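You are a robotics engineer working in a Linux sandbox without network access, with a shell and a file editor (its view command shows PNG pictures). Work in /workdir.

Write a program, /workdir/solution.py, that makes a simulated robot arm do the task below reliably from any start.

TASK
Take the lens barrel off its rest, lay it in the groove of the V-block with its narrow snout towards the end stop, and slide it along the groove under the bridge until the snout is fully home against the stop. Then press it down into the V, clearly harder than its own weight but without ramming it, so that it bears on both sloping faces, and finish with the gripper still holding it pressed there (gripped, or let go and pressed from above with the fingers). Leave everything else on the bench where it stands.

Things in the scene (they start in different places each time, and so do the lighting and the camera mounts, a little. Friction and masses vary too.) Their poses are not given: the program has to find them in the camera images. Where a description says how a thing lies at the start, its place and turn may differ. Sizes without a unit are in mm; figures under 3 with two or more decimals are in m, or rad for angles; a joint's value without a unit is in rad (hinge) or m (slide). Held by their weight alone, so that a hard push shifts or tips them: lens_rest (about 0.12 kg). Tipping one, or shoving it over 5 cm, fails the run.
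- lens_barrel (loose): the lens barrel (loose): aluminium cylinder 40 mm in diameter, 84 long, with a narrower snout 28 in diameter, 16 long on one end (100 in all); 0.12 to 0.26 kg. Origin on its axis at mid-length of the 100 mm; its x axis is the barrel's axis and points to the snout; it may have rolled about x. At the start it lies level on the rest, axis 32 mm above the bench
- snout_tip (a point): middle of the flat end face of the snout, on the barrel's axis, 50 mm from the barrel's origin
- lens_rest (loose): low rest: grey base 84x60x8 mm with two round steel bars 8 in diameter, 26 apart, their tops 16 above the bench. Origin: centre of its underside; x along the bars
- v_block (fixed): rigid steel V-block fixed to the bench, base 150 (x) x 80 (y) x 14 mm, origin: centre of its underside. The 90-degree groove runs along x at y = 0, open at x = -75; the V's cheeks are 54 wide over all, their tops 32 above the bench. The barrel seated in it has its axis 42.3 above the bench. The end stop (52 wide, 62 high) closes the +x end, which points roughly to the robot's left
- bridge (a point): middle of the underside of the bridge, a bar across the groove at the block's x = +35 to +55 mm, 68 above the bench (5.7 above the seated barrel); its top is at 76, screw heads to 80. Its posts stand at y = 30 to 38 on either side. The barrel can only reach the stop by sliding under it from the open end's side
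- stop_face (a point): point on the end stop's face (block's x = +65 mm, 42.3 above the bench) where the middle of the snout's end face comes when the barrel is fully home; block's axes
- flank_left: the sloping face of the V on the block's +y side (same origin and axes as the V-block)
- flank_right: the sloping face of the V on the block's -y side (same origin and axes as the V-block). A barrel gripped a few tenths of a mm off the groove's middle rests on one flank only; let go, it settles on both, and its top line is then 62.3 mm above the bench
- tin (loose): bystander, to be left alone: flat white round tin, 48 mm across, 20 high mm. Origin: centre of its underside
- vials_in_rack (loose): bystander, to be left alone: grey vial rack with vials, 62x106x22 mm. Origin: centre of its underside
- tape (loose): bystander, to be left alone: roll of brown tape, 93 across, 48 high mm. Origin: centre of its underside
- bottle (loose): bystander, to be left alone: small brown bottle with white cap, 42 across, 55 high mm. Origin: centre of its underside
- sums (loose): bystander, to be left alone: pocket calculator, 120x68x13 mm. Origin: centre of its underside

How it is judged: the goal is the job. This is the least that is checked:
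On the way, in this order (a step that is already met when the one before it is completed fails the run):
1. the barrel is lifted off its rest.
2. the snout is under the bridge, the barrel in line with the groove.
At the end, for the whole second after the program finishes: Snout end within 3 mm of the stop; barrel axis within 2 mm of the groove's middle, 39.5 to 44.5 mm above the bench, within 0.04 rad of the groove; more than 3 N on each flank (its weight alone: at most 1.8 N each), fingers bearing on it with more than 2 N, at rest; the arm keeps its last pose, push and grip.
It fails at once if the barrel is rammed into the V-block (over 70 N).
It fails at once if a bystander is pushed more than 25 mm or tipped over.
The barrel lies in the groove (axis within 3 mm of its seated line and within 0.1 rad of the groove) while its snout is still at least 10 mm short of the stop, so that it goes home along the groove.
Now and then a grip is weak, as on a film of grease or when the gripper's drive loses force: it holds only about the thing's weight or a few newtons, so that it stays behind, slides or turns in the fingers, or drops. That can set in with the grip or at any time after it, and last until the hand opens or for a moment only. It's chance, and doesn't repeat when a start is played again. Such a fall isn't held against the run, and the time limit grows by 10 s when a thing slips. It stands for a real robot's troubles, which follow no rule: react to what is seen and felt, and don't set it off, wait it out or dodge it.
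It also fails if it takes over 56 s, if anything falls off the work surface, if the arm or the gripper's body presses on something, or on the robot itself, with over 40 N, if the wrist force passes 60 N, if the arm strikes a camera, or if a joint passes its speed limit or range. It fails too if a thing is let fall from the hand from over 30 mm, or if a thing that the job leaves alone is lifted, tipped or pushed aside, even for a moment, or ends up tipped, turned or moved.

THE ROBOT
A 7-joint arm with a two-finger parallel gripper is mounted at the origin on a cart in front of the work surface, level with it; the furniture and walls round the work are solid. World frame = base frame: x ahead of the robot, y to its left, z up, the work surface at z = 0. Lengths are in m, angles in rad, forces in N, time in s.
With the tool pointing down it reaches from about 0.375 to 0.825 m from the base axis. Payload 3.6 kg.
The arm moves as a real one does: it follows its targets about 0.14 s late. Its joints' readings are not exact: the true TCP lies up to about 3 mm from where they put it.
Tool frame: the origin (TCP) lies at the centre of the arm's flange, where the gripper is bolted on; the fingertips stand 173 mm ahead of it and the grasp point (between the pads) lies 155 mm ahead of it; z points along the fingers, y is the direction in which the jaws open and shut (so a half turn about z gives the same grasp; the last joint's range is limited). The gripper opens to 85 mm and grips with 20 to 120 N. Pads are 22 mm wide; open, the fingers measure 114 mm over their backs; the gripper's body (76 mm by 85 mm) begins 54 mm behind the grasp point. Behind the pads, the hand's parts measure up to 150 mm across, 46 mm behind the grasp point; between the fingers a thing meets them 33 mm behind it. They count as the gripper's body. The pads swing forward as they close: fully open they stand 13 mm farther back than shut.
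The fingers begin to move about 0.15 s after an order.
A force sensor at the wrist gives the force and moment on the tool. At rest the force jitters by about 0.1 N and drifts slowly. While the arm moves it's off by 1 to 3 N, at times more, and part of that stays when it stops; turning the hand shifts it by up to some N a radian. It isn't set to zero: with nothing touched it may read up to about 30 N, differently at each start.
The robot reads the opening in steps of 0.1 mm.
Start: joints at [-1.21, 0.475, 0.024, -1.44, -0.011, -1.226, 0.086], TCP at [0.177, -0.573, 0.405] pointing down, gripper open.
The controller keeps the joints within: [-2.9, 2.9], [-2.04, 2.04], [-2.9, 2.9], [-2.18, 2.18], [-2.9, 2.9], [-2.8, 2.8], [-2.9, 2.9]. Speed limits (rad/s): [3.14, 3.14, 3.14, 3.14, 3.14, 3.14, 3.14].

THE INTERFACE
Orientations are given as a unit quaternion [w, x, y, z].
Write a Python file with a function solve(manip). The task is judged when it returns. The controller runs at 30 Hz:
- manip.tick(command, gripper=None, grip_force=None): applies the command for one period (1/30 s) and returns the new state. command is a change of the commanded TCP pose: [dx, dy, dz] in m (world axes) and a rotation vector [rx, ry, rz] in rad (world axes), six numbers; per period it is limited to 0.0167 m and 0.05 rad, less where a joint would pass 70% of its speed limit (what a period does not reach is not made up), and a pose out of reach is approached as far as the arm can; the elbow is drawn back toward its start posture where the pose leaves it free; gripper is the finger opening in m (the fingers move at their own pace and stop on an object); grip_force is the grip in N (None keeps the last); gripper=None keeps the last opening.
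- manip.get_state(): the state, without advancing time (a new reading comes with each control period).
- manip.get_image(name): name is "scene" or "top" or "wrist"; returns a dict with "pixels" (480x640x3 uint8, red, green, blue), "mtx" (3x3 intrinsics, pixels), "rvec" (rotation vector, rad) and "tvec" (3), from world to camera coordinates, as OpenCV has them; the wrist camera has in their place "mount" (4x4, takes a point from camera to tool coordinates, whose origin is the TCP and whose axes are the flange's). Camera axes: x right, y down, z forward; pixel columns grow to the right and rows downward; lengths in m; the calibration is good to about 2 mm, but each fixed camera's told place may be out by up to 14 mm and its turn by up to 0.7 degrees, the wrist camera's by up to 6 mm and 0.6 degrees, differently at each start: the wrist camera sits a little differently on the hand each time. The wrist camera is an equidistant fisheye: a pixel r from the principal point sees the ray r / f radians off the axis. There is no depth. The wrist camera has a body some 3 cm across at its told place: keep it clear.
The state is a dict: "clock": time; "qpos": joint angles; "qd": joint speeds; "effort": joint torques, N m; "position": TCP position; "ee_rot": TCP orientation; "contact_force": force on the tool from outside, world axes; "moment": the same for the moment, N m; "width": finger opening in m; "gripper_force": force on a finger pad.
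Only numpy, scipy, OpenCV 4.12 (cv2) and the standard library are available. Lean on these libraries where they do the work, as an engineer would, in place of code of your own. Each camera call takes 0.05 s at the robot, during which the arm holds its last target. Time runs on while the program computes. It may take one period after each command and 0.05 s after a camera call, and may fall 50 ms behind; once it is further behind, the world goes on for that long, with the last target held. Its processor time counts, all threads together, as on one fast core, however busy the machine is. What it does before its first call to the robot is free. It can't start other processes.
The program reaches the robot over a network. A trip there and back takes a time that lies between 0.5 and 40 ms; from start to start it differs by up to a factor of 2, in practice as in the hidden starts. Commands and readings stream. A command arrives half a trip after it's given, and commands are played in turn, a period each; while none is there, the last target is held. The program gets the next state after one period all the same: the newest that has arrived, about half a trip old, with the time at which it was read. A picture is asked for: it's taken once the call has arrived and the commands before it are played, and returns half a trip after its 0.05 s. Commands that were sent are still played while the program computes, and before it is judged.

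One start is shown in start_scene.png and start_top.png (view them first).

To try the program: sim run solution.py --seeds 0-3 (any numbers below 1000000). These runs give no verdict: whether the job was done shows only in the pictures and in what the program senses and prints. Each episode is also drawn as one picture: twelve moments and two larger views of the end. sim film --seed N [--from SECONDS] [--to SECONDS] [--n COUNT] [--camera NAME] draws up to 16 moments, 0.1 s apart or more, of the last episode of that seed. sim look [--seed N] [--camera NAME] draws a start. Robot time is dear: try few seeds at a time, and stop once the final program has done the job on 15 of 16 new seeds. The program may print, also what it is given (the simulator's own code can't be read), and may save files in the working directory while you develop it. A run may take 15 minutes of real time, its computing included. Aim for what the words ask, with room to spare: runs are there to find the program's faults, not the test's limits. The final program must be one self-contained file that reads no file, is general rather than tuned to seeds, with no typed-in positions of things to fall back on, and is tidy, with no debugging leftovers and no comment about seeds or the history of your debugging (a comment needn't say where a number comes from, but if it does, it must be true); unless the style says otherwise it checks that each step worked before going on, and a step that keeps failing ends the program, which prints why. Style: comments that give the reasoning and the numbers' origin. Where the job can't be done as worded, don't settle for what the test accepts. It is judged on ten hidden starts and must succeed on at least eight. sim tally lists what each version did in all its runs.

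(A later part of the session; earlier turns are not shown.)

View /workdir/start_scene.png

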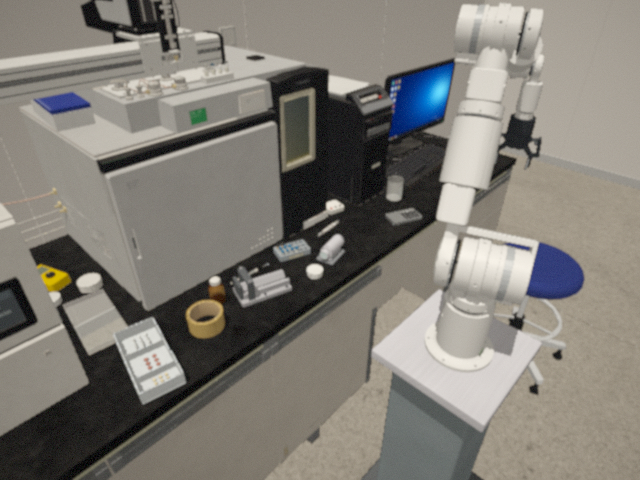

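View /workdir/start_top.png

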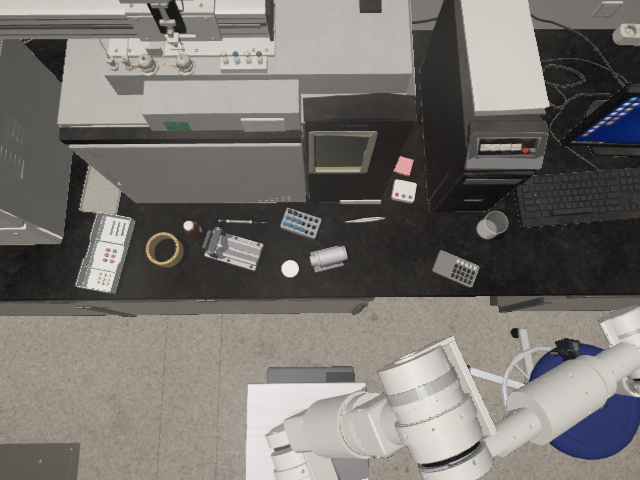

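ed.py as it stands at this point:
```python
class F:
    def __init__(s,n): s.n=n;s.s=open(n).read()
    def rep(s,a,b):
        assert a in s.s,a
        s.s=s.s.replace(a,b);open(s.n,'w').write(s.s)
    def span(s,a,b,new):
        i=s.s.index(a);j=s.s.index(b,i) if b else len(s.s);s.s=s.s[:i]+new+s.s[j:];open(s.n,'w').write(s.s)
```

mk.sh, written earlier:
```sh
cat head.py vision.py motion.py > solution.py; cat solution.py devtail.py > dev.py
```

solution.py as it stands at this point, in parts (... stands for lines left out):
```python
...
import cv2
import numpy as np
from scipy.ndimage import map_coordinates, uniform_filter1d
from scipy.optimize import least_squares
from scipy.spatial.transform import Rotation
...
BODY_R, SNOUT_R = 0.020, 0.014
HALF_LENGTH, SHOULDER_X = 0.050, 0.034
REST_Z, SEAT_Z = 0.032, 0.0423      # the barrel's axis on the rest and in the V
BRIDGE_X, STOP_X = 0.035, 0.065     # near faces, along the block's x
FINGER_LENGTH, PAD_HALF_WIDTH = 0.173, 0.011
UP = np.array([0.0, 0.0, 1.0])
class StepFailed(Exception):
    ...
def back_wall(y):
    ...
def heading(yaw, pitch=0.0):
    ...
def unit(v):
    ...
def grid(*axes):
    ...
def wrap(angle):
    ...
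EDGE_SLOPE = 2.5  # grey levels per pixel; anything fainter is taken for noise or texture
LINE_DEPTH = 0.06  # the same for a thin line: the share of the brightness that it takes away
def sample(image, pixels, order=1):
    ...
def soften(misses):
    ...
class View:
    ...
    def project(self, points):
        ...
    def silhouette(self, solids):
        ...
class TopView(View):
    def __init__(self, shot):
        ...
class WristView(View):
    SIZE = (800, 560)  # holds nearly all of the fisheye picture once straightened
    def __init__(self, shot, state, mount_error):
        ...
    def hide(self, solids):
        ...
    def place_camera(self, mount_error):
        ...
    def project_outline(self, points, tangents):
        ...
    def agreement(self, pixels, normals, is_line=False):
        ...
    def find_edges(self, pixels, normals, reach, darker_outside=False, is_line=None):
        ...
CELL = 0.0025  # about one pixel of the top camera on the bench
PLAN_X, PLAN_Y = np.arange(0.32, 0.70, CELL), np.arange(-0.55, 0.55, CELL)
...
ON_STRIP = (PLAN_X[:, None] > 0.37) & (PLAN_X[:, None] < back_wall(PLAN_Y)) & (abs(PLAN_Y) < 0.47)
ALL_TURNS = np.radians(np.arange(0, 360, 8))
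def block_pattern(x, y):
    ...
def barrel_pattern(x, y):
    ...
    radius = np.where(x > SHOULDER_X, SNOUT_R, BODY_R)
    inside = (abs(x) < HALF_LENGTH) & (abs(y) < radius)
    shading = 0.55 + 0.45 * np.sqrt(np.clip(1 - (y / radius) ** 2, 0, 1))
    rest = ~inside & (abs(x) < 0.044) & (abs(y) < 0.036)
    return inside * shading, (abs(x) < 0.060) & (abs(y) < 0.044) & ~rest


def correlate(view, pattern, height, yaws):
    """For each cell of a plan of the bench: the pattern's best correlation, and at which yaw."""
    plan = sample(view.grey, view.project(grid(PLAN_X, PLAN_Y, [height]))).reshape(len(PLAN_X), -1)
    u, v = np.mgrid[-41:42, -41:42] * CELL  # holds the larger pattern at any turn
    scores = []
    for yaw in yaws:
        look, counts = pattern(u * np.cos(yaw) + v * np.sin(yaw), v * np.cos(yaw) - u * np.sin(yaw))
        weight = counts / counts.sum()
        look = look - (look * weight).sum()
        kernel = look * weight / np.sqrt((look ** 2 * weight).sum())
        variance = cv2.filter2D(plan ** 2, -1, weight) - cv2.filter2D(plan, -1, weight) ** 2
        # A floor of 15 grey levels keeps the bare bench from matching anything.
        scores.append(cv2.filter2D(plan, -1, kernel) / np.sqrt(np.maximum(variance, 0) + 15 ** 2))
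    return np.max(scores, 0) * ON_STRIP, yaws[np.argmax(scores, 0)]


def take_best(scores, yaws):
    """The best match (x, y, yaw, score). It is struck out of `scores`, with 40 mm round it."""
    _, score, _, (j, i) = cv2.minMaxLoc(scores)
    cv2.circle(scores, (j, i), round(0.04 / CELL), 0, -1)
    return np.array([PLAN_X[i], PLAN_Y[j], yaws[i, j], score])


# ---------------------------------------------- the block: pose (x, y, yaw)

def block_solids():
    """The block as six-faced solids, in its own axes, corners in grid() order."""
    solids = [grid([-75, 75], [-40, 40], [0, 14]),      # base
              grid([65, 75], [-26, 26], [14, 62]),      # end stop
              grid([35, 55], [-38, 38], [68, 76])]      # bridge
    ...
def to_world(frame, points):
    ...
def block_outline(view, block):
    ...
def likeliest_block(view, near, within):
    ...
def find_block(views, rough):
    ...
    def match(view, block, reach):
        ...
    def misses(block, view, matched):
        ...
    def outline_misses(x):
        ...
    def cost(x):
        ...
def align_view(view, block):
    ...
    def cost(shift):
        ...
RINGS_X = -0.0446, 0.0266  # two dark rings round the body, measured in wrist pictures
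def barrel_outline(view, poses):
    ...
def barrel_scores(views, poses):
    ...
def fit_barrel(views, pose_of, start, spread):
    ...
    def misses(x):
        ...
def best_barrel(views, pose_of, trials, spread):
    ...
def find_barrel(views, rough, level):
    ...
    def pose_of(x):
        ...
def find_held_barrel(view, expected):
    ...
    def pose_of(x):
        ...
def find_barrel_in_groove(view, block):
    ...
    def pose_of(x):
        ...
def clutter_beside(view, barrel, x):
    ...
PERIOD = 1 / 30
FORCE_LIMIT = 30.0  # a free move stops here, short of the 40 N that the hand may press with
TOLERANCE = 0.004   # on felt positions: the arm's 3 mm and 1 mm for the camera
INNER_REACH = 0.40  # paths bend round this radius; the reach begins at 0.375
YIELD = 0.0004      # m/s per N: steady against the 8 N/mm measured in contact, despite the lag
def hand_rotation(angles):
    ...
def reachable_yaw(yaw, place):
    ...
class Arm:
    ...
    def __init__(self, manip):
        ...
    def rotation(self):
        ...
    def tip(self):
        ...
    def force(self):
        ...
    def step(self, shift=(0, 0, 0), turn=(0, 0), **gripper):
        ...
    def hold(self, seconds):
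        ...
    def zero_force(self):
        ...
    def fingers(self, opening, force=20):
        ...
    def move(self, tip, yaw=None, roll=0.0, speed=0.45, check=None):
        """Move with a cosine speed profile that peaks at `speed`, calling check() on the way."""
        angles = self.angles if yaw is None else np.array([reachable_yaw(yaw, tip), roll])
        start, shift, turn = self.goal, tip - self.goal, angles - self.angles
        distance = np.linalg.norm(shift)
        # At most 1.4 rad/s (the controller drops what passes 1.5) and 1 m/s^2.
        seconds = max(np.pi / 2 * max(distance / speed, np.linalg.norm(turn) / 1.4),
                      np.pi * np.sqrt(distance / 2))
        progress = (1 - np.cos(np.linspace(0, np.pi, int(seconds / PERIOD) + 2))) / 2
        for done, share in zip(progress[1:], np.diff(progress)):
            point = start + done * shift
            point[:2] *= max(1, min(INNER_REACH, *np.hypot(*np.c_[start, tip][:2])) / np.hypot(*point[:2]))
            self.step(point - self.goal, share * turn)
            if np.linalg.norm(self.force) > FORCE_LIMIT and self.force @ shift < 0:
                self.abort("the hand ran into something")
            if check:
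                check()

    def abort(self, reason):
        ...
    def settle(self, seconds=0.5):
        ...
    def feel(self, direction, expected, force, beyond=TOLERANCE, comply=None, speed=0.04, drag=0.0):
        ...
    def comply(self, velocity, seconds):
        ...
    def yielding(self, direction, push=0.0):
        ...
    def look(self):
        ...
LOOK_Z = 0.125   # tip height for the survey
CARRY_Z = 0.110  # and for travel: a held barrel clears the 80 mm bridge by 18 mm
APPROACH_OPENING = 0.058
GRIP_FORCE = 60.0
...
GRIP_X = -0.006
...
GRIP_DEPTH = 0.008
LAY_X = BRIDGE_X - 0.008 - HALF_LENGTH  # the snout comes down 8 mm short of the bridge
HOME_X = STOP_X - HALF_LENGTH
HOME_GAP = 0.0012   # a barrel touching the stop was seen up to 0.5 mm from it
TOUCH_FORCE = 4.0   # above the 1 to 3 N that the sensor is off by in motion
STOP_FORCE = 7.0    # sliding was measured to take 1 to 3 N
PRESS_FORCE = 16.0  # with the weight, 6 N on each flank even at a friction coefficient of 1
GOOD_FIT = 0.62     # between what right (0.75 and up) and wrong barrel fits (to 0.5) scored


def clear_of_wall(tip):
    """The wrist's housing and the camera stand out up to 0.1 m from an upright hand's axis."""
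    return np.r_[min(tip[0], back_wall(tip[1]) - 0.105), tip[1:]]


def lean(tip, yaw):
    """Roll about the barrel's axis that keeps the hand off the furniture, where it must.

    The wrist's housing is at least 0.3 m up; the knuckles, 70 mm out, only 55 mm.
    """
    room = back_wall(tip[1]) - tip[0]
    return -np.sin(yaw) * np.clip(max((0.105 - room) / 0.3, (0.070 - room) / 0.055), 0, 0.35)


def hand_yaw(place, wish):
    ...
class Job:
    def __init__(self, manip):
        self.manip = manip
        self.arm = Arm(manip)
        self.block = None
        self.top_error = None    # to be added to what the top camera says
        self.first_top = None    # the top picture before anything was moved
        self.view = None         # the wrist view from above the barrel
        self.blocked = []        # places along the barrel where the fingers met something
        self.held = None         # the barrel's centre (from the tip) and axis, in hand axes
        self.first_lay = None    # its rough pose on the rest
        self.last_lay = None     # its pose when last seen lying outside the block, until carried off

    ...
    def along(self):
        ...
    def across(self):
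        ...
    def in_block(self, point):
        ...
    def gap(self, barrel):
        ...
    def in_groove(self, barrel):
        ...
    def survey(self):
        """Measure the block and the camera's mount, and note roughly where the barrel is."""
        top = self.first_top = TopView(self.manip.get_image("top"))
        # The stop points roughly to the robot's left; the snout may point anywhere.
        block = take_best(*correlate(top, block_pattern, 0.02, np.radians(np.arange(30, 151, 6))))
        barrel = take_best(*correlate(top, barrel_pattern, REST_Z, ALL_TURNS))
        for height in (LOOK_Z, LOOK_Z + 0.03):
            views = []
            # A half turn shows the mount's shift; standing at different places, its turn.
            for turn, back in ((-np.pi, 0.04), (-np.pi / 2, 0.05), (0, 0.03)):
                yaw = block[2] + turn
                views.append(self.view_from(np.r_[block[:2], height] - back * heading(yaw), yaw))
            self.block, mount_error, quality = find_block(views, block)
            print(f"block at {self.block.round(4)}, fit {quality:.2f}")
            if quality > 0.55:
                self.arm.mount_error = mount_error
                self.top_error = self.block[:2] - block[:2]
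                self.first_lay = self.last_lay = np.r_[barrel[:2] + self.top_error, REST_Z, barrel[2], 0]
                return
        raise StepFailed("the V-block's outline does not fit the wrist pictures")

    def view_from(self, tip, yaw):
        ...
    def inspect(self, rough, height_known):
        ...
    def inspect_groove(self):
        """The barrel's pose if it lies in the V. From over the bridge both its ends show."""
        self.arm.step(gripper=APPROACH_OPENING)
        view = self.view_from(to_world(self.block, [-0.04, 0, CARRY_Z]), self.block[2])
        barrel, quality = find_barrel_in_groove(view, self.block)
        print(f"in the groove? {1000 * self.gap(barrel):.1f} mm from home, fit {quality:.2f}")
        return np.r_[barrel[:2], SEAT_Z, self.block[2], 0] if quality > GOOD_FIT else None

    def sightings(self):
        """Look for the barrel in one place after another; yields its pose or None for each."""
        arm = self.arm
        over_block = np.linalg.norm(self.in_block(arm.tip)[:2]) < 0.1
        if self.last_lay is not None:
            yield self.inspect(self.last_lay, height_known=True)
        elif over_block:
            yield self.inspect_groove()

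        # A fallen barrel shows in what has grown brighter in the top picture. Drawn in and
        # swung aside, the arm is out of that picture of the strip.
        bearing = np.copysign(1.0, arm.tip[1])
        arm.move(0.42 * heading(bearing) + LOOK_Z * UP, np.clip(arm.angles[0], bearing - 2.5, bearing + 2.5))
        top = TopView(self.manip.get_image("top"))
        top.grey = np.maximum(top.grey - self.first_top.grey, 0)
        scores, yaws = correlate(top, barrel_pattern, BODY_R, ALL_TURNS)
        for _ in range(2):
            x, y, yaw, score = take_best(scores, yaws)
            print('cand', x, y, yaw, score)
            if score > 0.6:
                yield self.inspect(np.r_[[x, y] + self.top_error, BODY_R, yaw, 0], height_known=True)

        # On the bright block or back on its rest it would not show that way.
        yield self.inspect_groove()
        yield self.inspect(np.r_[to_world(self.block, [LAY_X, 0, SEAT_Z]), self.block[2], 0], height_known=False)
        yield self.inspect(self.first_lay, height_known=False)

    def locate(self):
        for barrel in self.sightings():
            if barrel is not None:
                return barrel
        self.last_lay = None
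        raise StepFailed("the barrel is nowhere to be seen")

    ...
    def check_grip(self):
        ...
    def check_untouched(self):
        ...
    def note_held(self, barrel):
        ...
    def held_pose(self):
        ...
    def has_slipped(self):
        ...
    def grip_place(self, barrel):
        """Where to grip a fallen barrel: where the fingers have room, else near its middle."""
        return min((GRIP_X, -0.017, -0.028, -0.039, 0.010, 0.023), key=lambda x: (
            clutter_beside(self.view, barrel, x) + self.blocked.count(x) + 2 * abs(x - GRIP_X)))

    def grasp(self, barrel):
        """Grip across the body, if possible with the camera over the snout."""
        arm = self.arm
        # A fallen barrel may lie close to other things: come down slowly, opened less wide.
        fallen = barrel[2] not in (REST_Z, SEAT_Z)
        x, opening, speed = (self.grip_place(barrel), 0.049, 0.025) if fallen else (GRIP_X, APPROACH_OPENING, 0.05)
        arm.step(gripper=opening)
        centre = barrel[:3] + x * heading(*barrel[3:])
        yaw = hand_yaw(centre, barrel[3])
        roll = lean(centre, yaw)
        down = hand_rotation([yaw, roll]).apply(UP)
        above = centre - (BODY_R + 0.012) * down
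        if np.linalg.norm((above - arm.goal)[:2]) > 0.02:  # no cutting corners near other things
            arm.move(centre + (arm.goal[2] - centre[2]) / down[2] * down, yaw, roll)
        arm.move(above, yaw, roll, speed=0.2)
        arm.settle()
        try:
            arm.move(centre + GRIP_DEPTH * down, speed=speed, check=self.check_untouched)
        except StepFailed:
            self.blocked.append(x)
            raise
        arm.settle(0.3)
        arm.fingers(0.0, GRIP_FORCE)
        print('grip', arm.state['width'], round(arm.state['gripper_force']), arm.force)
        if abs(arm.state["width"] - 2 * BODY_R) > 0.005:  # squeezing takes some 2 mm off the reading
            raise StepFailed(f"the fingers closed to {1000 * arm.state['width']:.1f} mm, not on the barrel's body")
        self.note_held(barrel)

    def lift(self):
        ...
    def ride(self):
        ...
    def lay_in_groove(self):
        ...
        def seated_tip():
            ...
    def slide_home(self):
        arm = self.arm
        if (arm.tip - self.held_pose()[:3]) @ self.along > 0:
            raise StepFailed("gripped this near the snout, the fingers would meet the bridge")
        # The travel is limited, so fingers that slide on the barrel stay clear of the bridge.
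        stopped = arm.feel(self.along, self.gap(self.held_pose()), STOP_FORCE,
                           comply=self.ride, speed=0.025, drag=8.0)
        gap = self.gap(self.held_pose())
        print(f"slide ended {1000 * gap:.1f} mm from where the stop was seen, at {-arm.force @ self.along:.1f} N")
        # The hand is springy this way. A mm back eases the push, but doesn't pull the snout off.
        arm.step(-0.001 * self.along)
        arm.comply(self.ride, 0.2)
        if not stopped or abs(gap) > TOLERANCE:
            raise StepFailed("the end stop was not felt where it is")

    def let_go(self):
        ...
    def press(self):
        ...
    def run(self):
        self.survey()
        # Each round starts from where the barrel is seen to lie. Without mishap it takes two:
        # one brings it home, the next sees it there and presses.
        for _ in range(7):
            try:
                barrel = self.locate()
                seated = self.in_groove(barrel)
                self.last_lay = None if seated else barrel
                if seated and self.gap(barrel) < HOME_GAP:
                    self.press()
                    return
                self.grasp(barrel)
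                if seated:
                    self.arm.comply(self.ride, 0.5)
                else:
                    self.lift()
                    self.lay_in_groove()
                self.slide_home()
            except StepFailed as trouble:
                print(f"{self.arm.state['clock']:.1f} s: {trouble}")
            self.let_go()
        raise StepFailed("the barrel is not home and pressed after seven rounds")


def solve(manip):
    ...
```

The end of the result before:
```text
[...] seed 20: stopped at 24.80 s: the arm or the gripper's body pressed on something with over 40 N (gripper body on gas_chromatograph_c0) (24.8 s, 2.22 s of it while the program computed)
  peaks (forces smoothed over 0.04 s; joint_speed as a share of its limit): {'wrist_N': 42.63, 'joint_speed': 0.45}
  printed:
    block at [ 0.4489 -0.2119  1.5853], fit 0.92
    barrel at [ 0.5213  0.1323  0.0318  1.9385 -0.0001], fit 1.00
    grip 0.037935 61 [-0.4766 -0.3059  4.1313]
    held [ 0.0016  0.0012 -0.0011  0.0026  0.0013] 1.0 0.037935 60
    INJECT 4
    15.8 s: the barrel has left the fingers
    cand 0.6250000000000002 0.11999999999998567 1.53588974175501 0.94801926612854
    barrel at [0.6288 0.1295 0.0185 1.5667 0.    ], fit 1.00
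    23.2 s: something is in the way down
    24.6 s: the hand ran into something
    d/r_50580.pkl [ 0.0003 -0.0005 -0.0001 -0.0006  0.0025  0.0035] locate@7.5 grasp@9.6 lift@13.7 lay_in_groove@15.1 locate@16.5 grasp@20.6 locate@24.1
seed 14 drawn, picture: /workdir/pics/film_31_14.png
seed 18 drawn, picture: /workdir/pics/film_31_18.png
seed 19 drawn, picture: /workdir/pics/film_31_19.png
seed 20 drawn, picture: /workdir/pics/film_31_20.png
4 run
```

```bash
cd /workdir; python3 - <<'E'
from ed import F
import re
m=F('motion.py')
m.rep("knuckles, 70 mm out, only 55 mm","knuckles, up to 75 mm out, only 56 mm")
m.rep("(0.070 - room) / 0.055)","(0.075 - room) / 0.056)")
m.rep('''        yaw = hand_yaw(centre, barrel[3])
''','''        if centre[0] > back_wall(centre[1]) - 0.052:  # the knuckles' need at the utmost lean
            raise StepFailed("the barrel lies too close to the furniture to be gripped")
        yaw = hand_yaw(centre, barrel[3])
''')
m.rep('''else near its middle."""
''','''else near its middle.

        The snout's half is second best, because it takes a fresh grip in the V.
        """
''')
m.rep("self.blocked.count(x) + 2 * abs(x - GRIP_X)))","self.blocked.count(x)\n            + 2 * abs(x - GRIP_X) + 0.08 * (x > 0)))")
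m.span("        # A fallen barrel shows in","    def locate",'''        yield from self.sightings_from_top()
        # On the bright block or back on its rest it does not show as a change.
        yield self.inspect_groove()
        on_block = np.r_[to_world(self.block, [LAY_X, 0, SEAT_Z]), self.block[2], 0]
        yield self.inspect(on_block, height_known=False)
        yield self.inspect(self.first_lay, height_known=False)

    def sightings_from_top(self):
        """A fallen barrel shows in what has grown brighter in the top picture."""
        arm = self.arm
        for _ in range(2):  # the first time it may still be rolling
            # Drawn in and swung aside, the arm is out of the top camera's view of the strip.
            bearing = np.copysign(1.0, arm.tip[1])
            yaw = np.clip(arm.angles[0], bearing - 2.5, bearing + 2.5)
            arm.move(0.42 * heading(bearing) + LOOK_Z * UP, yaw)
            top = TopView(self.manip.get_image("top"))
            top.grey = np.maximum(top.grey - self.first_top.grey, 0)
            x, y, yaw, score = best_match(top, barrel_pattern, BODY_R, ALL_TURNS)
            if score < 0.6:  # a barrel on the bare bench scores over 0.9
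                return
            yield self.inspect(np.r_[[x, y] + self.top_error, BODY_R, yaw, 0], height_known=True)

''')
m.rep("            yield self.inspect_groove()\n\n        yield from","            yield self.inspect_groove()\n        yield from")
m.rep('''        arm = self.arm
        over_block = np.linalg.norm(self.in_block(arm.tip)[:2]) < 0.1
''','''        over_block = np.linalg.norm(self.in_block(self.arm.tip)[:2]) < 0.1
''')
m.rep("take_best(*correlate(top, block_pattern, 0.02, np.radians(np.arange(30, 151, 6))))","best_match(top, block_pattern, 0.02, np.radians(np.arange(30, 151, 6)))")
m.rep("take_best(*correlate(top, barrel_pattern, REST_Z, ALL_TURNS))","best_match(top, barrel_pattern, REST_Z, ALL_TURNS)")
m.rep('''        self.last_lay = None
        raise StepFailed("the barrel is nowhere''','''        raise StepFailed("the barrel is nowhere''')
m.span("        for _ in range(7):","                if seated and",'''        troubles = []
        for _ in range(7):
            barrel = self.locate()
            seated = self.in_groove(barrel)
            self.last_lay = None if seated else barrel
            self.felt_home = False
            try:
''')
m.rep(''' s: {trouble}")
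''',''' s: {trouble}")
                troubles.append(str(trouble))
                if troubles.count(str(trouble)) == 4:
                    raise
''')
m.rep('''was not felt where it is")
''','''was not felt where it is")
        self.felt_home = True
''')
m.rep("        self.blocked = [] ","        self.felt_home = False   # whether the last slide ended on the stop\n        self.blocked = [] ")
m.span('        print(f"in the groove?',"    def sightings(",'''        if quality > GOOD_FIT:
            print(f"barrel seen in the V, {1000 * self.gap(barrel):.1f} mm from the stop, fit {quality:.2f}")
        elif self.felt_home:
            print("the picture of the V is unclear: going by the stop that was felt")
            barrel = to_world(self.block, [HOME_X, 0, SEAT_Z])
        else:
            return None
        return np.r_[barrel[:2], SEAT_Z, self.block[2], 0]

''')
m.rep("GOOD_FIT = 0.62     # between what right (0.75 and up) and wrong barrel fits (to 0.5) scored","GOOD_FIT = 0.6      # right fits of the barrel score from about 0.75, wrong ones up to about 0.5")
m.rep("            point[:2] *= max(1, min(INNER_REACH, *np.hypot(*np.c_[start, tip][:2])) / np.hypot(*point[:2]))","            point[:2] *= max(1, least_radius / np.hypot(*point[:2]))")
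m.rep("        for done, share in","        least_radius = min(INNER_REACH, np.hypot(*start[:2]), np.hypot(*tip[:2]))\n        for done, share in")
m.s=re.sub(r" *print\('(held|grip|seat|press)'.*\n","",m.s);m.rep("def solve","def solve")
v=F('vision.py')
v.rep('''def correlate(view, pattern, height, yaws):
    """For each cell of a plan of the bench: the pattern's best correlation, and at which yaw."""''','''def best_match(view, pattern, height, yaws):
    """Where the pattern correlates best with a plan of the bench: (x, y, yaw, correlation)."""''')
v.span("    return np.max(scores, 0) * ON_STRIP","# ---------------------------------------------- the block",'''    scores = np.array(scores) * ON_STRIP
    turn, i, j = np.unravel_index(scores.argmax(), scores.shape)
    return np.array([PLAN_X[i], PLAN_Y[j], yaws[turn], scores.max()])


''')
E
sh mk.sh; cat solution.py | sed -n '1,60p'; sed -n '/^# -* the arm/,$p' solution.py; awk 'length>110' solution.py | wc -l; wc -l solution.py
```

```text
"""Lay the lens barrel in the V-block, slide it home and hold it pressed down.

The top camera says roughly where things are. The wrist camera then fits their
outlines, and learns its own place on the hand from seeing the block with the
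hand turned three ways. Seating, the end stop and the press are felt at the
wrist. Units are m, rad, N and s.
"""
import cv2
import numpy as np
from scipy.ndimage import map_coordinates, uniform_filter1d
from scipy.optimize import least_squares
from scipy.spatial.transform import Rotation

cv2.setNumThreads(1)  # all threads' time counts, so more of them gain nothing

# Sizes from the task description.
BODY_R, SNOUT_R = 0.020, 0.014
HALF_LENGTH, SHOULDER_X = 0.050, 0.034
REST_Z, SEAT_Z = 0.032, 0.0423      # the barrel's axis on the rest and in the V
BRIDGE_X, STOP_X = 0.035, 0.065     # near faces, along the block's x
FINGER_LENGTH, PAD_HALF_WIDTH = 0.173, 0.011
UP = np.array([0.0, 0.0, 1.0])


class StepFailed(Exception):
    """A step did not have the effect it should; the message says how."""


def back_wall(y):
    """x of the furniture behind the strip: the instrument and, further right, the computer.

    Both were read off top pictures and rounded toward the robot.
    """
    return np.interp(y, [-0.38, -0.30], [0.61, 0.65])


def heading(yaw, pitch=0.0):
    """Unit vector at a yaw, raised by a pitch (numbers or arrays of them)."""
    yaw, pitch = np.broadcast_arrays(yaw, pitch)
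    return np.stack([np.cos(yaw) * np.cos(pitch), np.sin(yaw) * np.cos(pitch), np.sin(pitch)], -1)


def unit(v):
    return v / (np.linalg.norm(v, axis=-1, keepdims=True) + 1e-12)


def grid(*axes):
    """Every combination of the axes' values, one per row."""
    return np.stack(np.meshgrid(*axes, indexing="ij"), -1).reshape(-1, len(axes))


def wrap(angle):
    return (angle + np.pi) % (2 * np.pi) - np.pi


# ------------------------------------------------------------------ pictures

EDGE_SLOPE = 2.5  # grey levels per pixel; anything fainter is taken for noise or texture
LINE_DEPTH = 0.06  # the same for a thin line: the share of the brightness that it takes away

# ------------------------------------------------------------------- the arm

PERIOD = 1 / 30
FORCE_LIMIT = 30.0  # a free move stops here, short of the 40 N that the hand may press with
TOLERANCE = 0.004   # on felt positions: the arm's 3 mm and 1 mm for the camera
INNER_REACH = 0.40  # paths bend round this radius; the reach begins at 0.375
YIELD = 0.0004      # m/s per N: steady against the 8 N/mm measured in contact, despite the lag


def hand_rotation(angles):
    """Hand pointing down with its x at a yaw, then rolled about that x."""
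    return Rotation.from_euler("ZX", [angles[0], np.pi + angles[1]])


def reachable_yaw(yaw, place):
    """The last joint is centred when the hand's x points away from the base: unwrap about that."""
    outward = np.arctan2(place[1], place[0])
    return outward + wrap(yaw - outward)


class Arm:
    """Moves the `tip`: the point where the fingertips meet when shut."""

    def __init__(self, manip):
        self.manip = manip
        self.state = manip.get_state()
        self.goal = self.tip
        ahead = self.rotation.apply([1, 0, 0])
        self.angles = np.array([np.arctan2(ahead[1], ahead[0]), 0.0])
        self.force_zero = self.state["contact_force"]
        self.mount_error = np.zeros(6)

    @property
    def rotation(self):
        return Rotation.from_quat(self.state["ee_rot"], scalar_first=True)

    @property
    def tip(self):
        return self.state["position"] + self.rotation.apply(FINGER_LENGTH * UP)

    @property
    def force(self):
        return self.state["contact_force"] - self.force_zero

    def step(self, shift=(0, 0, 0), turn=(0, 0), **gripper):
        """One period. Commands turn the hand about the flange, so the tip's swing is taken out."""
        before, after = hand_rotation(self.angles), hand_rotation(self.angles + turn)
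        swing = FINGER_LENGTH * (after.apply(UP) - before.apply(UP))
        self.state = self.manip.tick(np.r_[shift - swing, (after * before.inv()).as_rotvec()], **gripper)
        self.goal, self.angles = self.goal + shift, self.angles + turn

    def hold(self, seconds):
        """Stand still; returns the mean force."""
        forces = []
        for _ in range(round(seconds / PERIOD)):
            self.step()
            forces.append(self.force)
        return np.mean(forces, 0)

    def zero_force(self):
        self.force_zero = self.force_zero + self.hold(0.13)

    def fingers(self, opening, force=20):
        """Order an opening and wait until the fingers stand still."""
        self.step(gripper=opening, grip_force=force)
        self.hold(0.27)  # they start 0.15 s late, plus the network's trip
        for _ in range(20):
            before = self.state["width"]
            self.hold(0.1)
            if abs(self.state["width"] - before) < 0.00025:
                return

    def move(self, tip, yaw=None, roll=0.0, speed=0.45, check=None):
        """Move with a cosine speed profile that peaks at `speed`, calling check() on the way."""
        angles = self.angles if yaw is None else np.array([reachable_yaw(yaw, tip), roll])
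        start, shift, turn = self.goal, tip - self.goal, angles - self.angles
        distance = np.linalg.norm(shift)
        # At most 1.4 rad/s (the controller drops what passes 1.5) and 1 m/s^2.
        seconds = max(np.pi / 2 * max(distance / speed, np.linalg.norm(turn) / 1.4),
                      np.pi * np.sqrt(distance / 2))
        progress = (1 - np.cos(np.linspace(0, np.pi, int(seconds / PERIOD) + 2))) / 2
        least_radius = min(INNER_REACH, np.hypot(*start[:2]), np.hypot(*tip[:2]))
        for done, share in zip(progress[1:], np.diff(progress)):
            point = start + done * shift
            point[:2] *= max(1, least_radius / np.hypot(*point[:2]))
            self.step(point - self.goal, share * turn)
            if np.linalg.norm(self.force) > FORCE_LIMIT and self.force @ shift < 0:
                self.abort("the hand ran into something")
            if check:
                check()

    def abort(self, reason):
        """Call the target back to where the hand is, and fail the step."""
        back = (self.tip - self.goal) / 4
        for _ in range(4):
            self.step(back)
        raise StepFailed(reason)

    def settle(self, seconds=0.5):
        """Let the arm catch up, then trim out the mm or so that it stops short by."""
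        self.hold(0.23)
        for _ in range(round(seconds / PERIOD)):
            turn = (hand_rotation(self.angles) * self.rotation.inv()).as_rotvec()
            miss = self.goal - self.tip
            if np.linalg.norm(miss) < 0.0003 and np.linalg.norm(turn) < 0.003:
                break
            swing = np.cross(turn, self.rotation.apply(FINGER_LENGTH * UP))
            self.state = self.manip.tick(0.08 * np.r_[miss - swing, turn])  # slower than the lag
        self.zero_force()

    def feel(self, direction, expected, force, beyond=TOLERANCE, comply=None, speed=0.04, drag=0.0):
        """Advance until `force` resists; True if it did within the distance expected + beyond.

        The arm lags, so it creeps where contact is expected. comply() gives a velocity to
        add, from the force. Short of the expected place, `drag` more force is put up with.
        """
        start, pace = self.tip, 0.0
        for _ in range(round(8 / PERIOD)):
            left = expected - (self.tip - start) @ direction
            if -self.force @ direction > force + drag * (left > TOLERANCE):
                # While the target is ahead of the hand the force keeps growing: take that back.
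                self.step(-np.clip((self.goal - self.tip) @ direction, 0, 0.008) * direction)
                return True
            if left < -beyond:
                break
            pace = min(np.clip(2.5 * (left - 0.003), 0.005, speed), pace + 0.3 * PERIOD)
            self.step((pace * direction + (comply() if comply else 0)) * PERIOD)
        return False

    def comply(self, velocity, seconds):
        for _ in range(round(seconds / PERIOD)):
            self.step(velocity() * PERIOD)

    def yielding(self, direction, push=0.0):
        """Velocity along `direction` that brings the hand's push that way to `push`.

        It is capped, because a sticking joint lets the target run on and then jumps after it.
        """
        return direction * YIELD * np.clip(push + self.force @ direction, -5, 10)

    def look(self):
        shot = self.manip.get_image("wrist")
        self.state = self.manip.get_state()
        return WristView(shot, self.state, self.mount_error)


# ------------------------------------------------------------------- the job

LOOK_Z = 0.125   # tip height for the survey
CARRY_Z = 0.110  # and for travel: a held barrel clears the 80 mm bridge by 18 mm
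APPROACH_OPENING = 0.058
GRIP_FORCE = 60.0
# The centre of mass is at x = -3.7 mm. Just behind it the barrel has little cause to turn,
# and the pads end up 15 mm short of the bridge.
GRIP_X = -0.006
# The V's cheeks are 10.3 mm below the seated axis. The pads stand about 1.5 mm back at
# 40 mm opening, so they reach 6.5 mm past the axis: 3 mm of height error fit either way.
GRIP_DEPTH = 0.008
LAY_X = BRIDGE_X - 0.008 - HALF_LENGTH  # the snout comes down 8 mm short of the bridge
HOME_X = STOP_X - HALF_LENGTH
HOME_GAP = 0.0012   # a barrel touching the stop was seen up to 0.5 mm from it
TOUCH_FORCE = 4.0   # above the 1 to 3 N that the sensor is off by in motion
STOP_FORCE = 7.0    # sliding was measured to take 1 to 3 N
PRESS_FORCE = 16.0  # with the weight, 6 N on each flank even at a friction coefficient of 1
GOOD_FIT = 0.6      # right fits of the barrel score from about 0.75, wrong ones up to about 0.5


def clear_of_wall(tip):
    """The wrist's housing and the camera stand out up to 0.1 m from an upright hand's axis."""
    return np.r_[min(tip[0], back_wall(tip[1]) - 0.105), tip[1:]]


def lean(tip, yaw):
    """Roll about the barrel's axis that keeps the hand off the furniture, where it must.

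    The wrist's housing is at least 0.3 m up; the knuckles, up to 75 mm out, only 56 mm.
    """
    room = back_wall(tip[1]) - tip[0]
    return -np.sin(yaw) * np.clip(max((0.105 - room) / 0.3, (0.075 - room) / 0.056), 0, 0.35)


def hand_yaw(place, wish):
    """The yaw wished for, or half a turn on if the last joint's range or the furniture forbids it."""
    twist = abs(wrap(wish - np.arctan2(place[1], place[0])))
    facing_wall = np.cos(wish) > 0.7 and place[0] > back_wall(place[1]) - 0.105
    return wish + np.pi * (twist > 2.75 or facing_wall)


class Job:
    def __init__(self, manip):
        self.manip = manip
        self.arm = Arm(manip)
        self.block = None
        self.top_error = None    # to be added to what the top camera says
        self.first_top = None    # the top picture before anything was moved
        self.view = None         # the wrist view from above the barrel
        self.felt_home = False   # whether the last slide ended on the stop
        self.blocked = []        # places along the barrel where the fingers met something
        self.held = None         # the barrel's centre (from the tip) and axis, in hand axes
        self.first_lay = None    # its rough pose on the rest
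        self.last_lay = None     # its pose when last seen lying outside the block, until carried off

    @property
    def along(self):
        return heading(self.block[2])

    @property
    def across(self):
        return np.cross(UP, self.along)

    def in_block(self, point):
        return np.array([self.along, self.across, UP]) @ (point[:3] - [*self.block[:2], 0])

    def gap(self, barrel):
        """How far the snout still is from the stop."""
        return HOME_X - self.in_block(barrel)[0]

    def in_groove(self, barrel):
        x, y, z = self.in_block(barrel)
        return (abs(x) < 0.075 and abs(y) < TOLERANCE and abs(z - SEAT_Z) < TOLERANCE
                and heading(*barrel[3:]) @ self.along > np.cos(0.1))

    # Finding things.

    def survey(self):
        """Measure the block and the camera's mount, and note roughly where the barrel is."""
        top = self.first_top = TopView(self.manip.get_image("top"))
        # The stop points roughly to the robot's left; the snout may point anywhere.
        block = best_match(top, block_pattern, 0.02, np.radians(np.arange(30, 151, 6)))
        barrel = best_match(top, barrel_pattern, REST_Z, ALL_TURNS)
        for height in (LOOK_Z, LOOK_Z + 0.03):
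            views = []
            # A half turn shows the mount's shift; standing at different places, its turn.
            for turn, back in ((-np.pi, 0.04), (-np.pi / 2, 0.05), (0, 0.03)):
                yaw = block[2] + turn
                views.append(self.view_from(np.r_[block[:2], height] - back * heading(yaw), yaw))
            self.block, mount_error, quality = find_block(views, block)
            print(f"block at {self.block.round(4)}, fit {quality:.2f}")
            if quality > 0.55:
                self.arm.mount_error = mount_error
                self.top_error = self.block[:2] - block[:2]
                self.first_lay = self.last_lay = np.r_[barrel[:2] + self.top_error, REST_Z, barrel[2], 0]
                return
        raise StepFailed("the V-block's outline does not fit the wrist pictures")

    def view_from(self, tip, yaw):
        self.arm.move(clear_of_wall(tip), yaw)
        self.arm.settle(0)
        return self.arm.look()

    def inspect(self, rough, height_known):
        """The barrel's pose from wrist pictures above a rough one, or None if it's not there."""
        yaw = hand_yaw(rough, rough[3] + np.pi * (np.cos(rough[3] - self.arm.angles[0]) < 0))
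        above = np.r_[rough[:2], CARRY_Z]
        self.arm.step(gripper=APPROACH_OPENING)
        self.view = self.view_from(above - 0.01 * heading(yaw), yaw)
        views = [self.view]
        barrel, quality = find_barrel(views, rough, level=True) if height_known else (None, 0)
        if quality < 0.75:
            # A second view, from nearer the robot, gives height and pitch.
            views.append(self.view_from(self.arm.goal - [0.05, 0, 0], yaw))
            barrel, quality = find_barrel(views, rough, level=False)
        print(f"barrel at {barrel.round(4)}, fit {quality:.2f}")
        if quality < GOOD_FIT:
            return None
        # Lying level on a known support, its height is known better than it is seen.
        support = min(BODY_R, REST_Z, SEAT_Z, key=lambda z: abs(z - barrel[2]))
        if abs(barrel[4]) < 0.08 and abs(barrel[2] - support) < 0.006:
            barrel[[2, 4]] = support, 0
        return barrel

    def inspect_groove(self):
        """The barrel's pose if it lies in the V. From over the bridge both its ends show."""
        self.arm.step(gripper=APPROACH_OPENING)
        view = self.view_from(to_world(self.block, [-0.04, 0, CARRY_Z]), self.block[2])
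        barrel, quality = find_barrel_in_groove(view, self.block)
        if quality > GOOD_FIT:
            print(f"barrel seen in the V, {1000 * self.gap(barrel):.1f} mm from the stop, fit {quality:.2f}")
        elif self.felt_home:
            print("the picture of the V is unclear: going by the stop that was felt")
            barrel = to_world(self.block, [HOME_X, 0, SEAT_Z])
        else:
            return None
        return np.r_[barrel[:2], SEAT_Z, self.block[2], 0]

    def sightings(self):
        """Look for the barrel in one place after another; yields its pose or None for each."""
        over_block = np.linalg.norm(self.in_block(self.arm.tip)[:2]) < 0.1
        if self.last_lay is not None:
            yield self.inspect(self.last_lay, height_known=True)
        elif over_block:
            yield self.inspect_groove()
        yield from self.sightings_from_top()
        # On the bright block or back on its rest it does not show as a change.
        yield self.inspect_groove()
        on_block = np.r_[to_world(self.block, [LAY_X, 0, SEAT_Z]), self.block[2], 0]
        yield self.inspect(on_block, height_known=False)
        yield self.inspect(self.first_lay, height_known=False)

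    def sightings_from_top(self):
        """A fallen barrel shows in what has grown brighter in the top picture."""
        arm = self.arm
        for _ in range(2):  # the first time it may still be rolling
            # Drawn in and swung aside, the arm is out of the top camera's view of the strip.
            bearing = np.copysign(1.0, arm.tip[1])
            yaw = np.clip(arm.angles[0], bearing - 2.5, bearing + 2.5)
            arm.move(0.42 * heading(bearing) + LOOK_Z * UP, yaw)
            top = TopView(self.manip.get_image("top"))
            top.grey = np.maximum(top.grey - self.first_top.grey, 0)
            x, y, yaw, score = best_match(top, barrel_pattern, BODY_R, ALL_TURNS)
            if score < 0.6:  # a barrel on the bare bench scores over 0.9
                return
            yield self.inspect(np.r_[[x, y] + self.top_error, BODY_R, yaw, 0], height_known=True)

    def locate(self):
        for barrel in self.sightings():
            if barrel is not None:
                return barrel
        raise StepFailed("the barrel is nowhere to be seen")

    # The barrel in the hand.

    def check_grip(self):
        if self.arm.state["width"] < BODY_R:
            raise StepFailed("the barrel has left the fingers")

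    def check_untouched(self):
        if np.linalg.norm(self.arm.force) > 1.5 * TOUCH_FORCE:
            self.arm.abort("something is in the way down")

    def note_held(self, barrel):
        self.held = self.arm.rotation.inv().apply([barrel[:3] - self.arm.tip, heading(*barrel[3:])])

    def held_pose(self):
        centre, axis = self.arm.rotation.apply(self.held)
        return np.r_[self.arm.tip + centre, np.arctan2(axis[1], axis[0]), np.arcsin(axis[2])]

    def has_slipped(self):
        """Look at the barrel in the hand. If it has moved there, note its new pose."""
        view = self.arm.look()
        self.check_grip()
        expected = self.held_pose()
        seen, quality = find_held_barrel(view, expected)
        change = abs(seen - expected)
        # About twice what a firmly held barrel seems to move.
        moved = np.hypot(*change[:2]) > 0.003 or change[2] > 0.004 or change[4] > 0.06
        if moved and quality > 0.5:
            self.note_held(seen)
        return moved or quality <= 0.5

    # The steps.

    def grip_place(self, barrel):
        """Where to grip a fallen barrel: where the fingers have room, else near its middle.

        The snout's half is second best, because it takes a fresh grip in the V.
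        """
        return min((GRIP_X, -0.017, -0.028, -0.039, 0.010, 0.023), key=lambda x: (
            clutter_beside(self.view, barrel, x) + self.blocked.count(x)
            + 2 * abs(x - GRIP_X) + 0.08 * (x > 0)))

    def grasp(self, barrel):
        """Grip across the body, if possible with the camera over the snout."""
        arm = self.arm
        # A fallen barrel may lie close to other things: come down slowly, opened less wide.
        fallen = barrel[2] not in (REST_Z, SEAT_Z)
        x, opening, speed = (self.grip_place(barrel), 0.049, 0.025) if fallen else (GRIP_X, APPROACH_OPENING, 0.05)
        arm.step(gripper=opening)
        centre = barrel[:3] + x * heading(*barrel[3:])
        if centre[0] > back_wall(centre[1]) - 0.052:  # the knuckles' need at the utmost lean
            raise StepFailed("the barrel lies too close to the furniture to be gripped")
        yaw = hand_yaw(centre, barrel[3])
        roll = lean(centre, yaw)
        down = hand_rotation([yaw, roll]).apply(UP)
        above = centre - (BODY_R + 0.012) * down
        if np.linalg.norm((above - arm.goal)[:2]) > 0.02:  # no cutting corners near other things
            arm.move(centre + (arm.goal[2] - centre[2]) / down[2] * down, yaw, roll)
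        arm.move(above, yaw, roll, speed=0.2)
        arm.settle()
        try:
            arm.move(centre + GRIP_DEPTH * down, speed=speed, check=self.check_untouched)
        except StepFailed:
            self.blocked.append(x)
            raise
        arm.settle(0.3)
        arm.fingers(0.0, GRIP_FORCE)
        if abs(arm.state["width"] - 2 * BODY_R) > 0.005:  # squeezing takes some 2 mm off the reading
            raise StepFailed(f"the fingers closed to {1000 * arm.state['width']:.1f} mm, not on the barrel's body")
        self.note_held(barrel)

    def lift(self):
        """A short lift first: from there a badly held barrel can simply be put back."""
        arm = self.arm
        start = arm.goal
        arm.move(start + 0.012 * UP, speed=0.04, check=self.check_grip)
        arm.hold(0.2)
        if self.has_slipped() or arm.state["gripper_force"] < GRIP_FORCE / 2:
            arm.feel(-UP, arm.tip[2] - start[2], TOUCH_FORCE, beyond=-0.001)
            raise StepFailed("the grip does not hold the barrel")
        arm.move(np.r_[start[:2], CARRY_Z], speed=0.2, check=self.check_grip)
        self.last_lay = None

    def ride(self):
        """Velocity that keeps the barrel lightly down and lets the V centre it."""
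        return self.arm.yielding(self.across) + self.arm.yielding(-UP, TOUCH_FORCE)

    def lay_in_groove(self):
        arm = self.arm
        yaw = self.block[2] + np.pi * (self.held[1, 0] < 0)
        seat = to_world(self.block, [LAY_X, 0, SEAT_Z])
        roll = lean(seat, yaw)

        def seated_tip():
            # The pads centre the barrel sideways, wherever it was seen.
            return seat - hand_rotation([yaw, roll]).apply(self.held[0] * [1, 0, 1])

        arm.move(np.r_[seated_tip()[:2], CARRY_Z], yaw, roll, speed=0.3, check=self.check_grip)
        arm.settle(0)
        slipped = self.has_slipped()
        tilt = abs(self.held_pose()[4])
        clearance = 0.010 + HALF_LENGTH * np.sin(tilt)
        arm.move(np.r_[seated_tip()[:2], CARRY_Z])
        arm.move(seated_tip() + clearance * UP, speed=0.1, check=self.check_untouched)
        arm.settle()
        self.check_grip()
        force = TOUCH_FORCE
        if tilt > 0.05:
            # In the lightest grip it turns level when its low end is pressed onto the V.
            arm.step(gripper=0.0, grip_force=20)
            force = PRESS_FORCE
        touched = arm.feel(-UP, clearance, force, comply=lambda: arm.yielding(self.across))
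        if touched:
            arm.comply(self.ride, 0.5)
        high = self.held_pose()[2] - SEAT_Z
        if slipped or tilt > 0.05:
            raise StepFailed("the barrel is askew in the fingers: set down in the V for a fresh grip")
        if not touched or high > TOLERANCE:
            raise StepFailed("the barrel was not felt to seat at the V's height")

    def slide_home(self):
        arm = self.arm
        if (arm.tip - self.held_pose()[:3]) @ self.along > 0:
            raise StepFailed("gripped this near the snout, the fingers would meet the bridge")
        # The travel is limited, so fingers that slide on the barrel stay clear of the bridge.
        stopped = arm.feel(self.along, self.gap(self.held_pose()), STOP_FORCE,
                           comply=self.ride, speed=0.025, drag=8.0)
        gap = self.gap(self.held_pose())
        print(f"slide ended {1000 * gap:.1f} mm from where the stop was seen, at {-arm.force @ self.along:.1f} N")
        # The hand is springy this way. A mm back eases the push, but doesn't pull the snout off.
        arm.step(-0.001 * self.along)
        arm.comply(self.ride, 0.2)
        if not stopped or abs(gap) > TOLERANCE:
            raise StepFailed("the end stop was not felt where it is")
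        self.felt_home = True

    def let_go(self):
        """Open the hand a little and raise it. A barrel still held aloft is set down first."""
        arm = self.arm
        if self.held is not None and arm.state["width"] > BODY_R and arm.tip[2] > SEAT_Z:
            arm.feel(-UP, arm.tip[2] + GRIP_DEPTH - BODY_R, TOUCH_FORCE, speed=0.02)
        self.held = None
        arm.fingers(0.050)
        arm.move(np.r_[arm.goal[:2], max(CARRY_Z, arm.goal[2])], speed=0.2)

    def press(self):
        """Press from above with the fingers shut: unheld, the barrel bears on both flanks."""
        arm = self.arm
        top = SEAT_Z + BODY_R
        above = to_world(self.block, [HOME_X - 0.008, 0, top + 0.007])  # the middle of its body
        arm.fingers(0.0, GRIP_FORCE)
        arm.move(above, self.block[2], lean(above, self.block[2]), speed=0.12)
        arm.settle()
        if not arm.feel(-UP, 0.007, TOUCH_FORCE) or abs(arm.tip[2] - top) > TOLERANCE:
            raise StepFailed("the fingers did not meet the barrel at its seated height")
        arm.comply(lambda: arm.yielding(-UP, PRESS_FORCE) + arm.yielding(self.across), 1.5)
        force = arm.hold(0.4)
        # A sideways force unloads one flank.
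        if force[2] - abs(force @ self.across) < 0.6 * PRESS_FORCE or abs(arm.tip[2] - top) > TOLERANCE:
            raise StepFailed("the press does not hold")
        print(f"done: barrel home and pressed with {force[2]:.1f} N")

    def run(self):
        self.survey()
        # Each round starts from where the barrel is seen to lie. Without mishap it takes two:
        # one brings it home, the next sees it there and presses.
        troubles = []
        for _ in range(7):
            barrel = self.locate()
            seated = self.in_groove(barrel)
            self.last_lay = None if seated else barrel
            self.felt_home = False
            try:
                if seated and self.gap(barrel) < HOME_GAP:
                    self.press()
                    return
                self.grasp(barrel)
                if seated:
                    self.arm.comply(self.ride, 0.5)
                else:
                    self.lift()
                    self.lay_in_groove()
                self.slide_home()
            except StepFailed as trouble:
                print(f"{self.arm.state['clock']:.1f} s: {trouble}")
                troubles.append(str(trouble))
                if troubles.count(str(trouble)) == 4:
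                    raise
            self.let_go()
        raise StepFailed("the barrel is not home and pressed after seven rounds")


def solve(manip):
    try:
        Job(manip).run()
    except StepFailed as trouble:
        print(f"giving up: {trouble}")
7
968 solution.py
```

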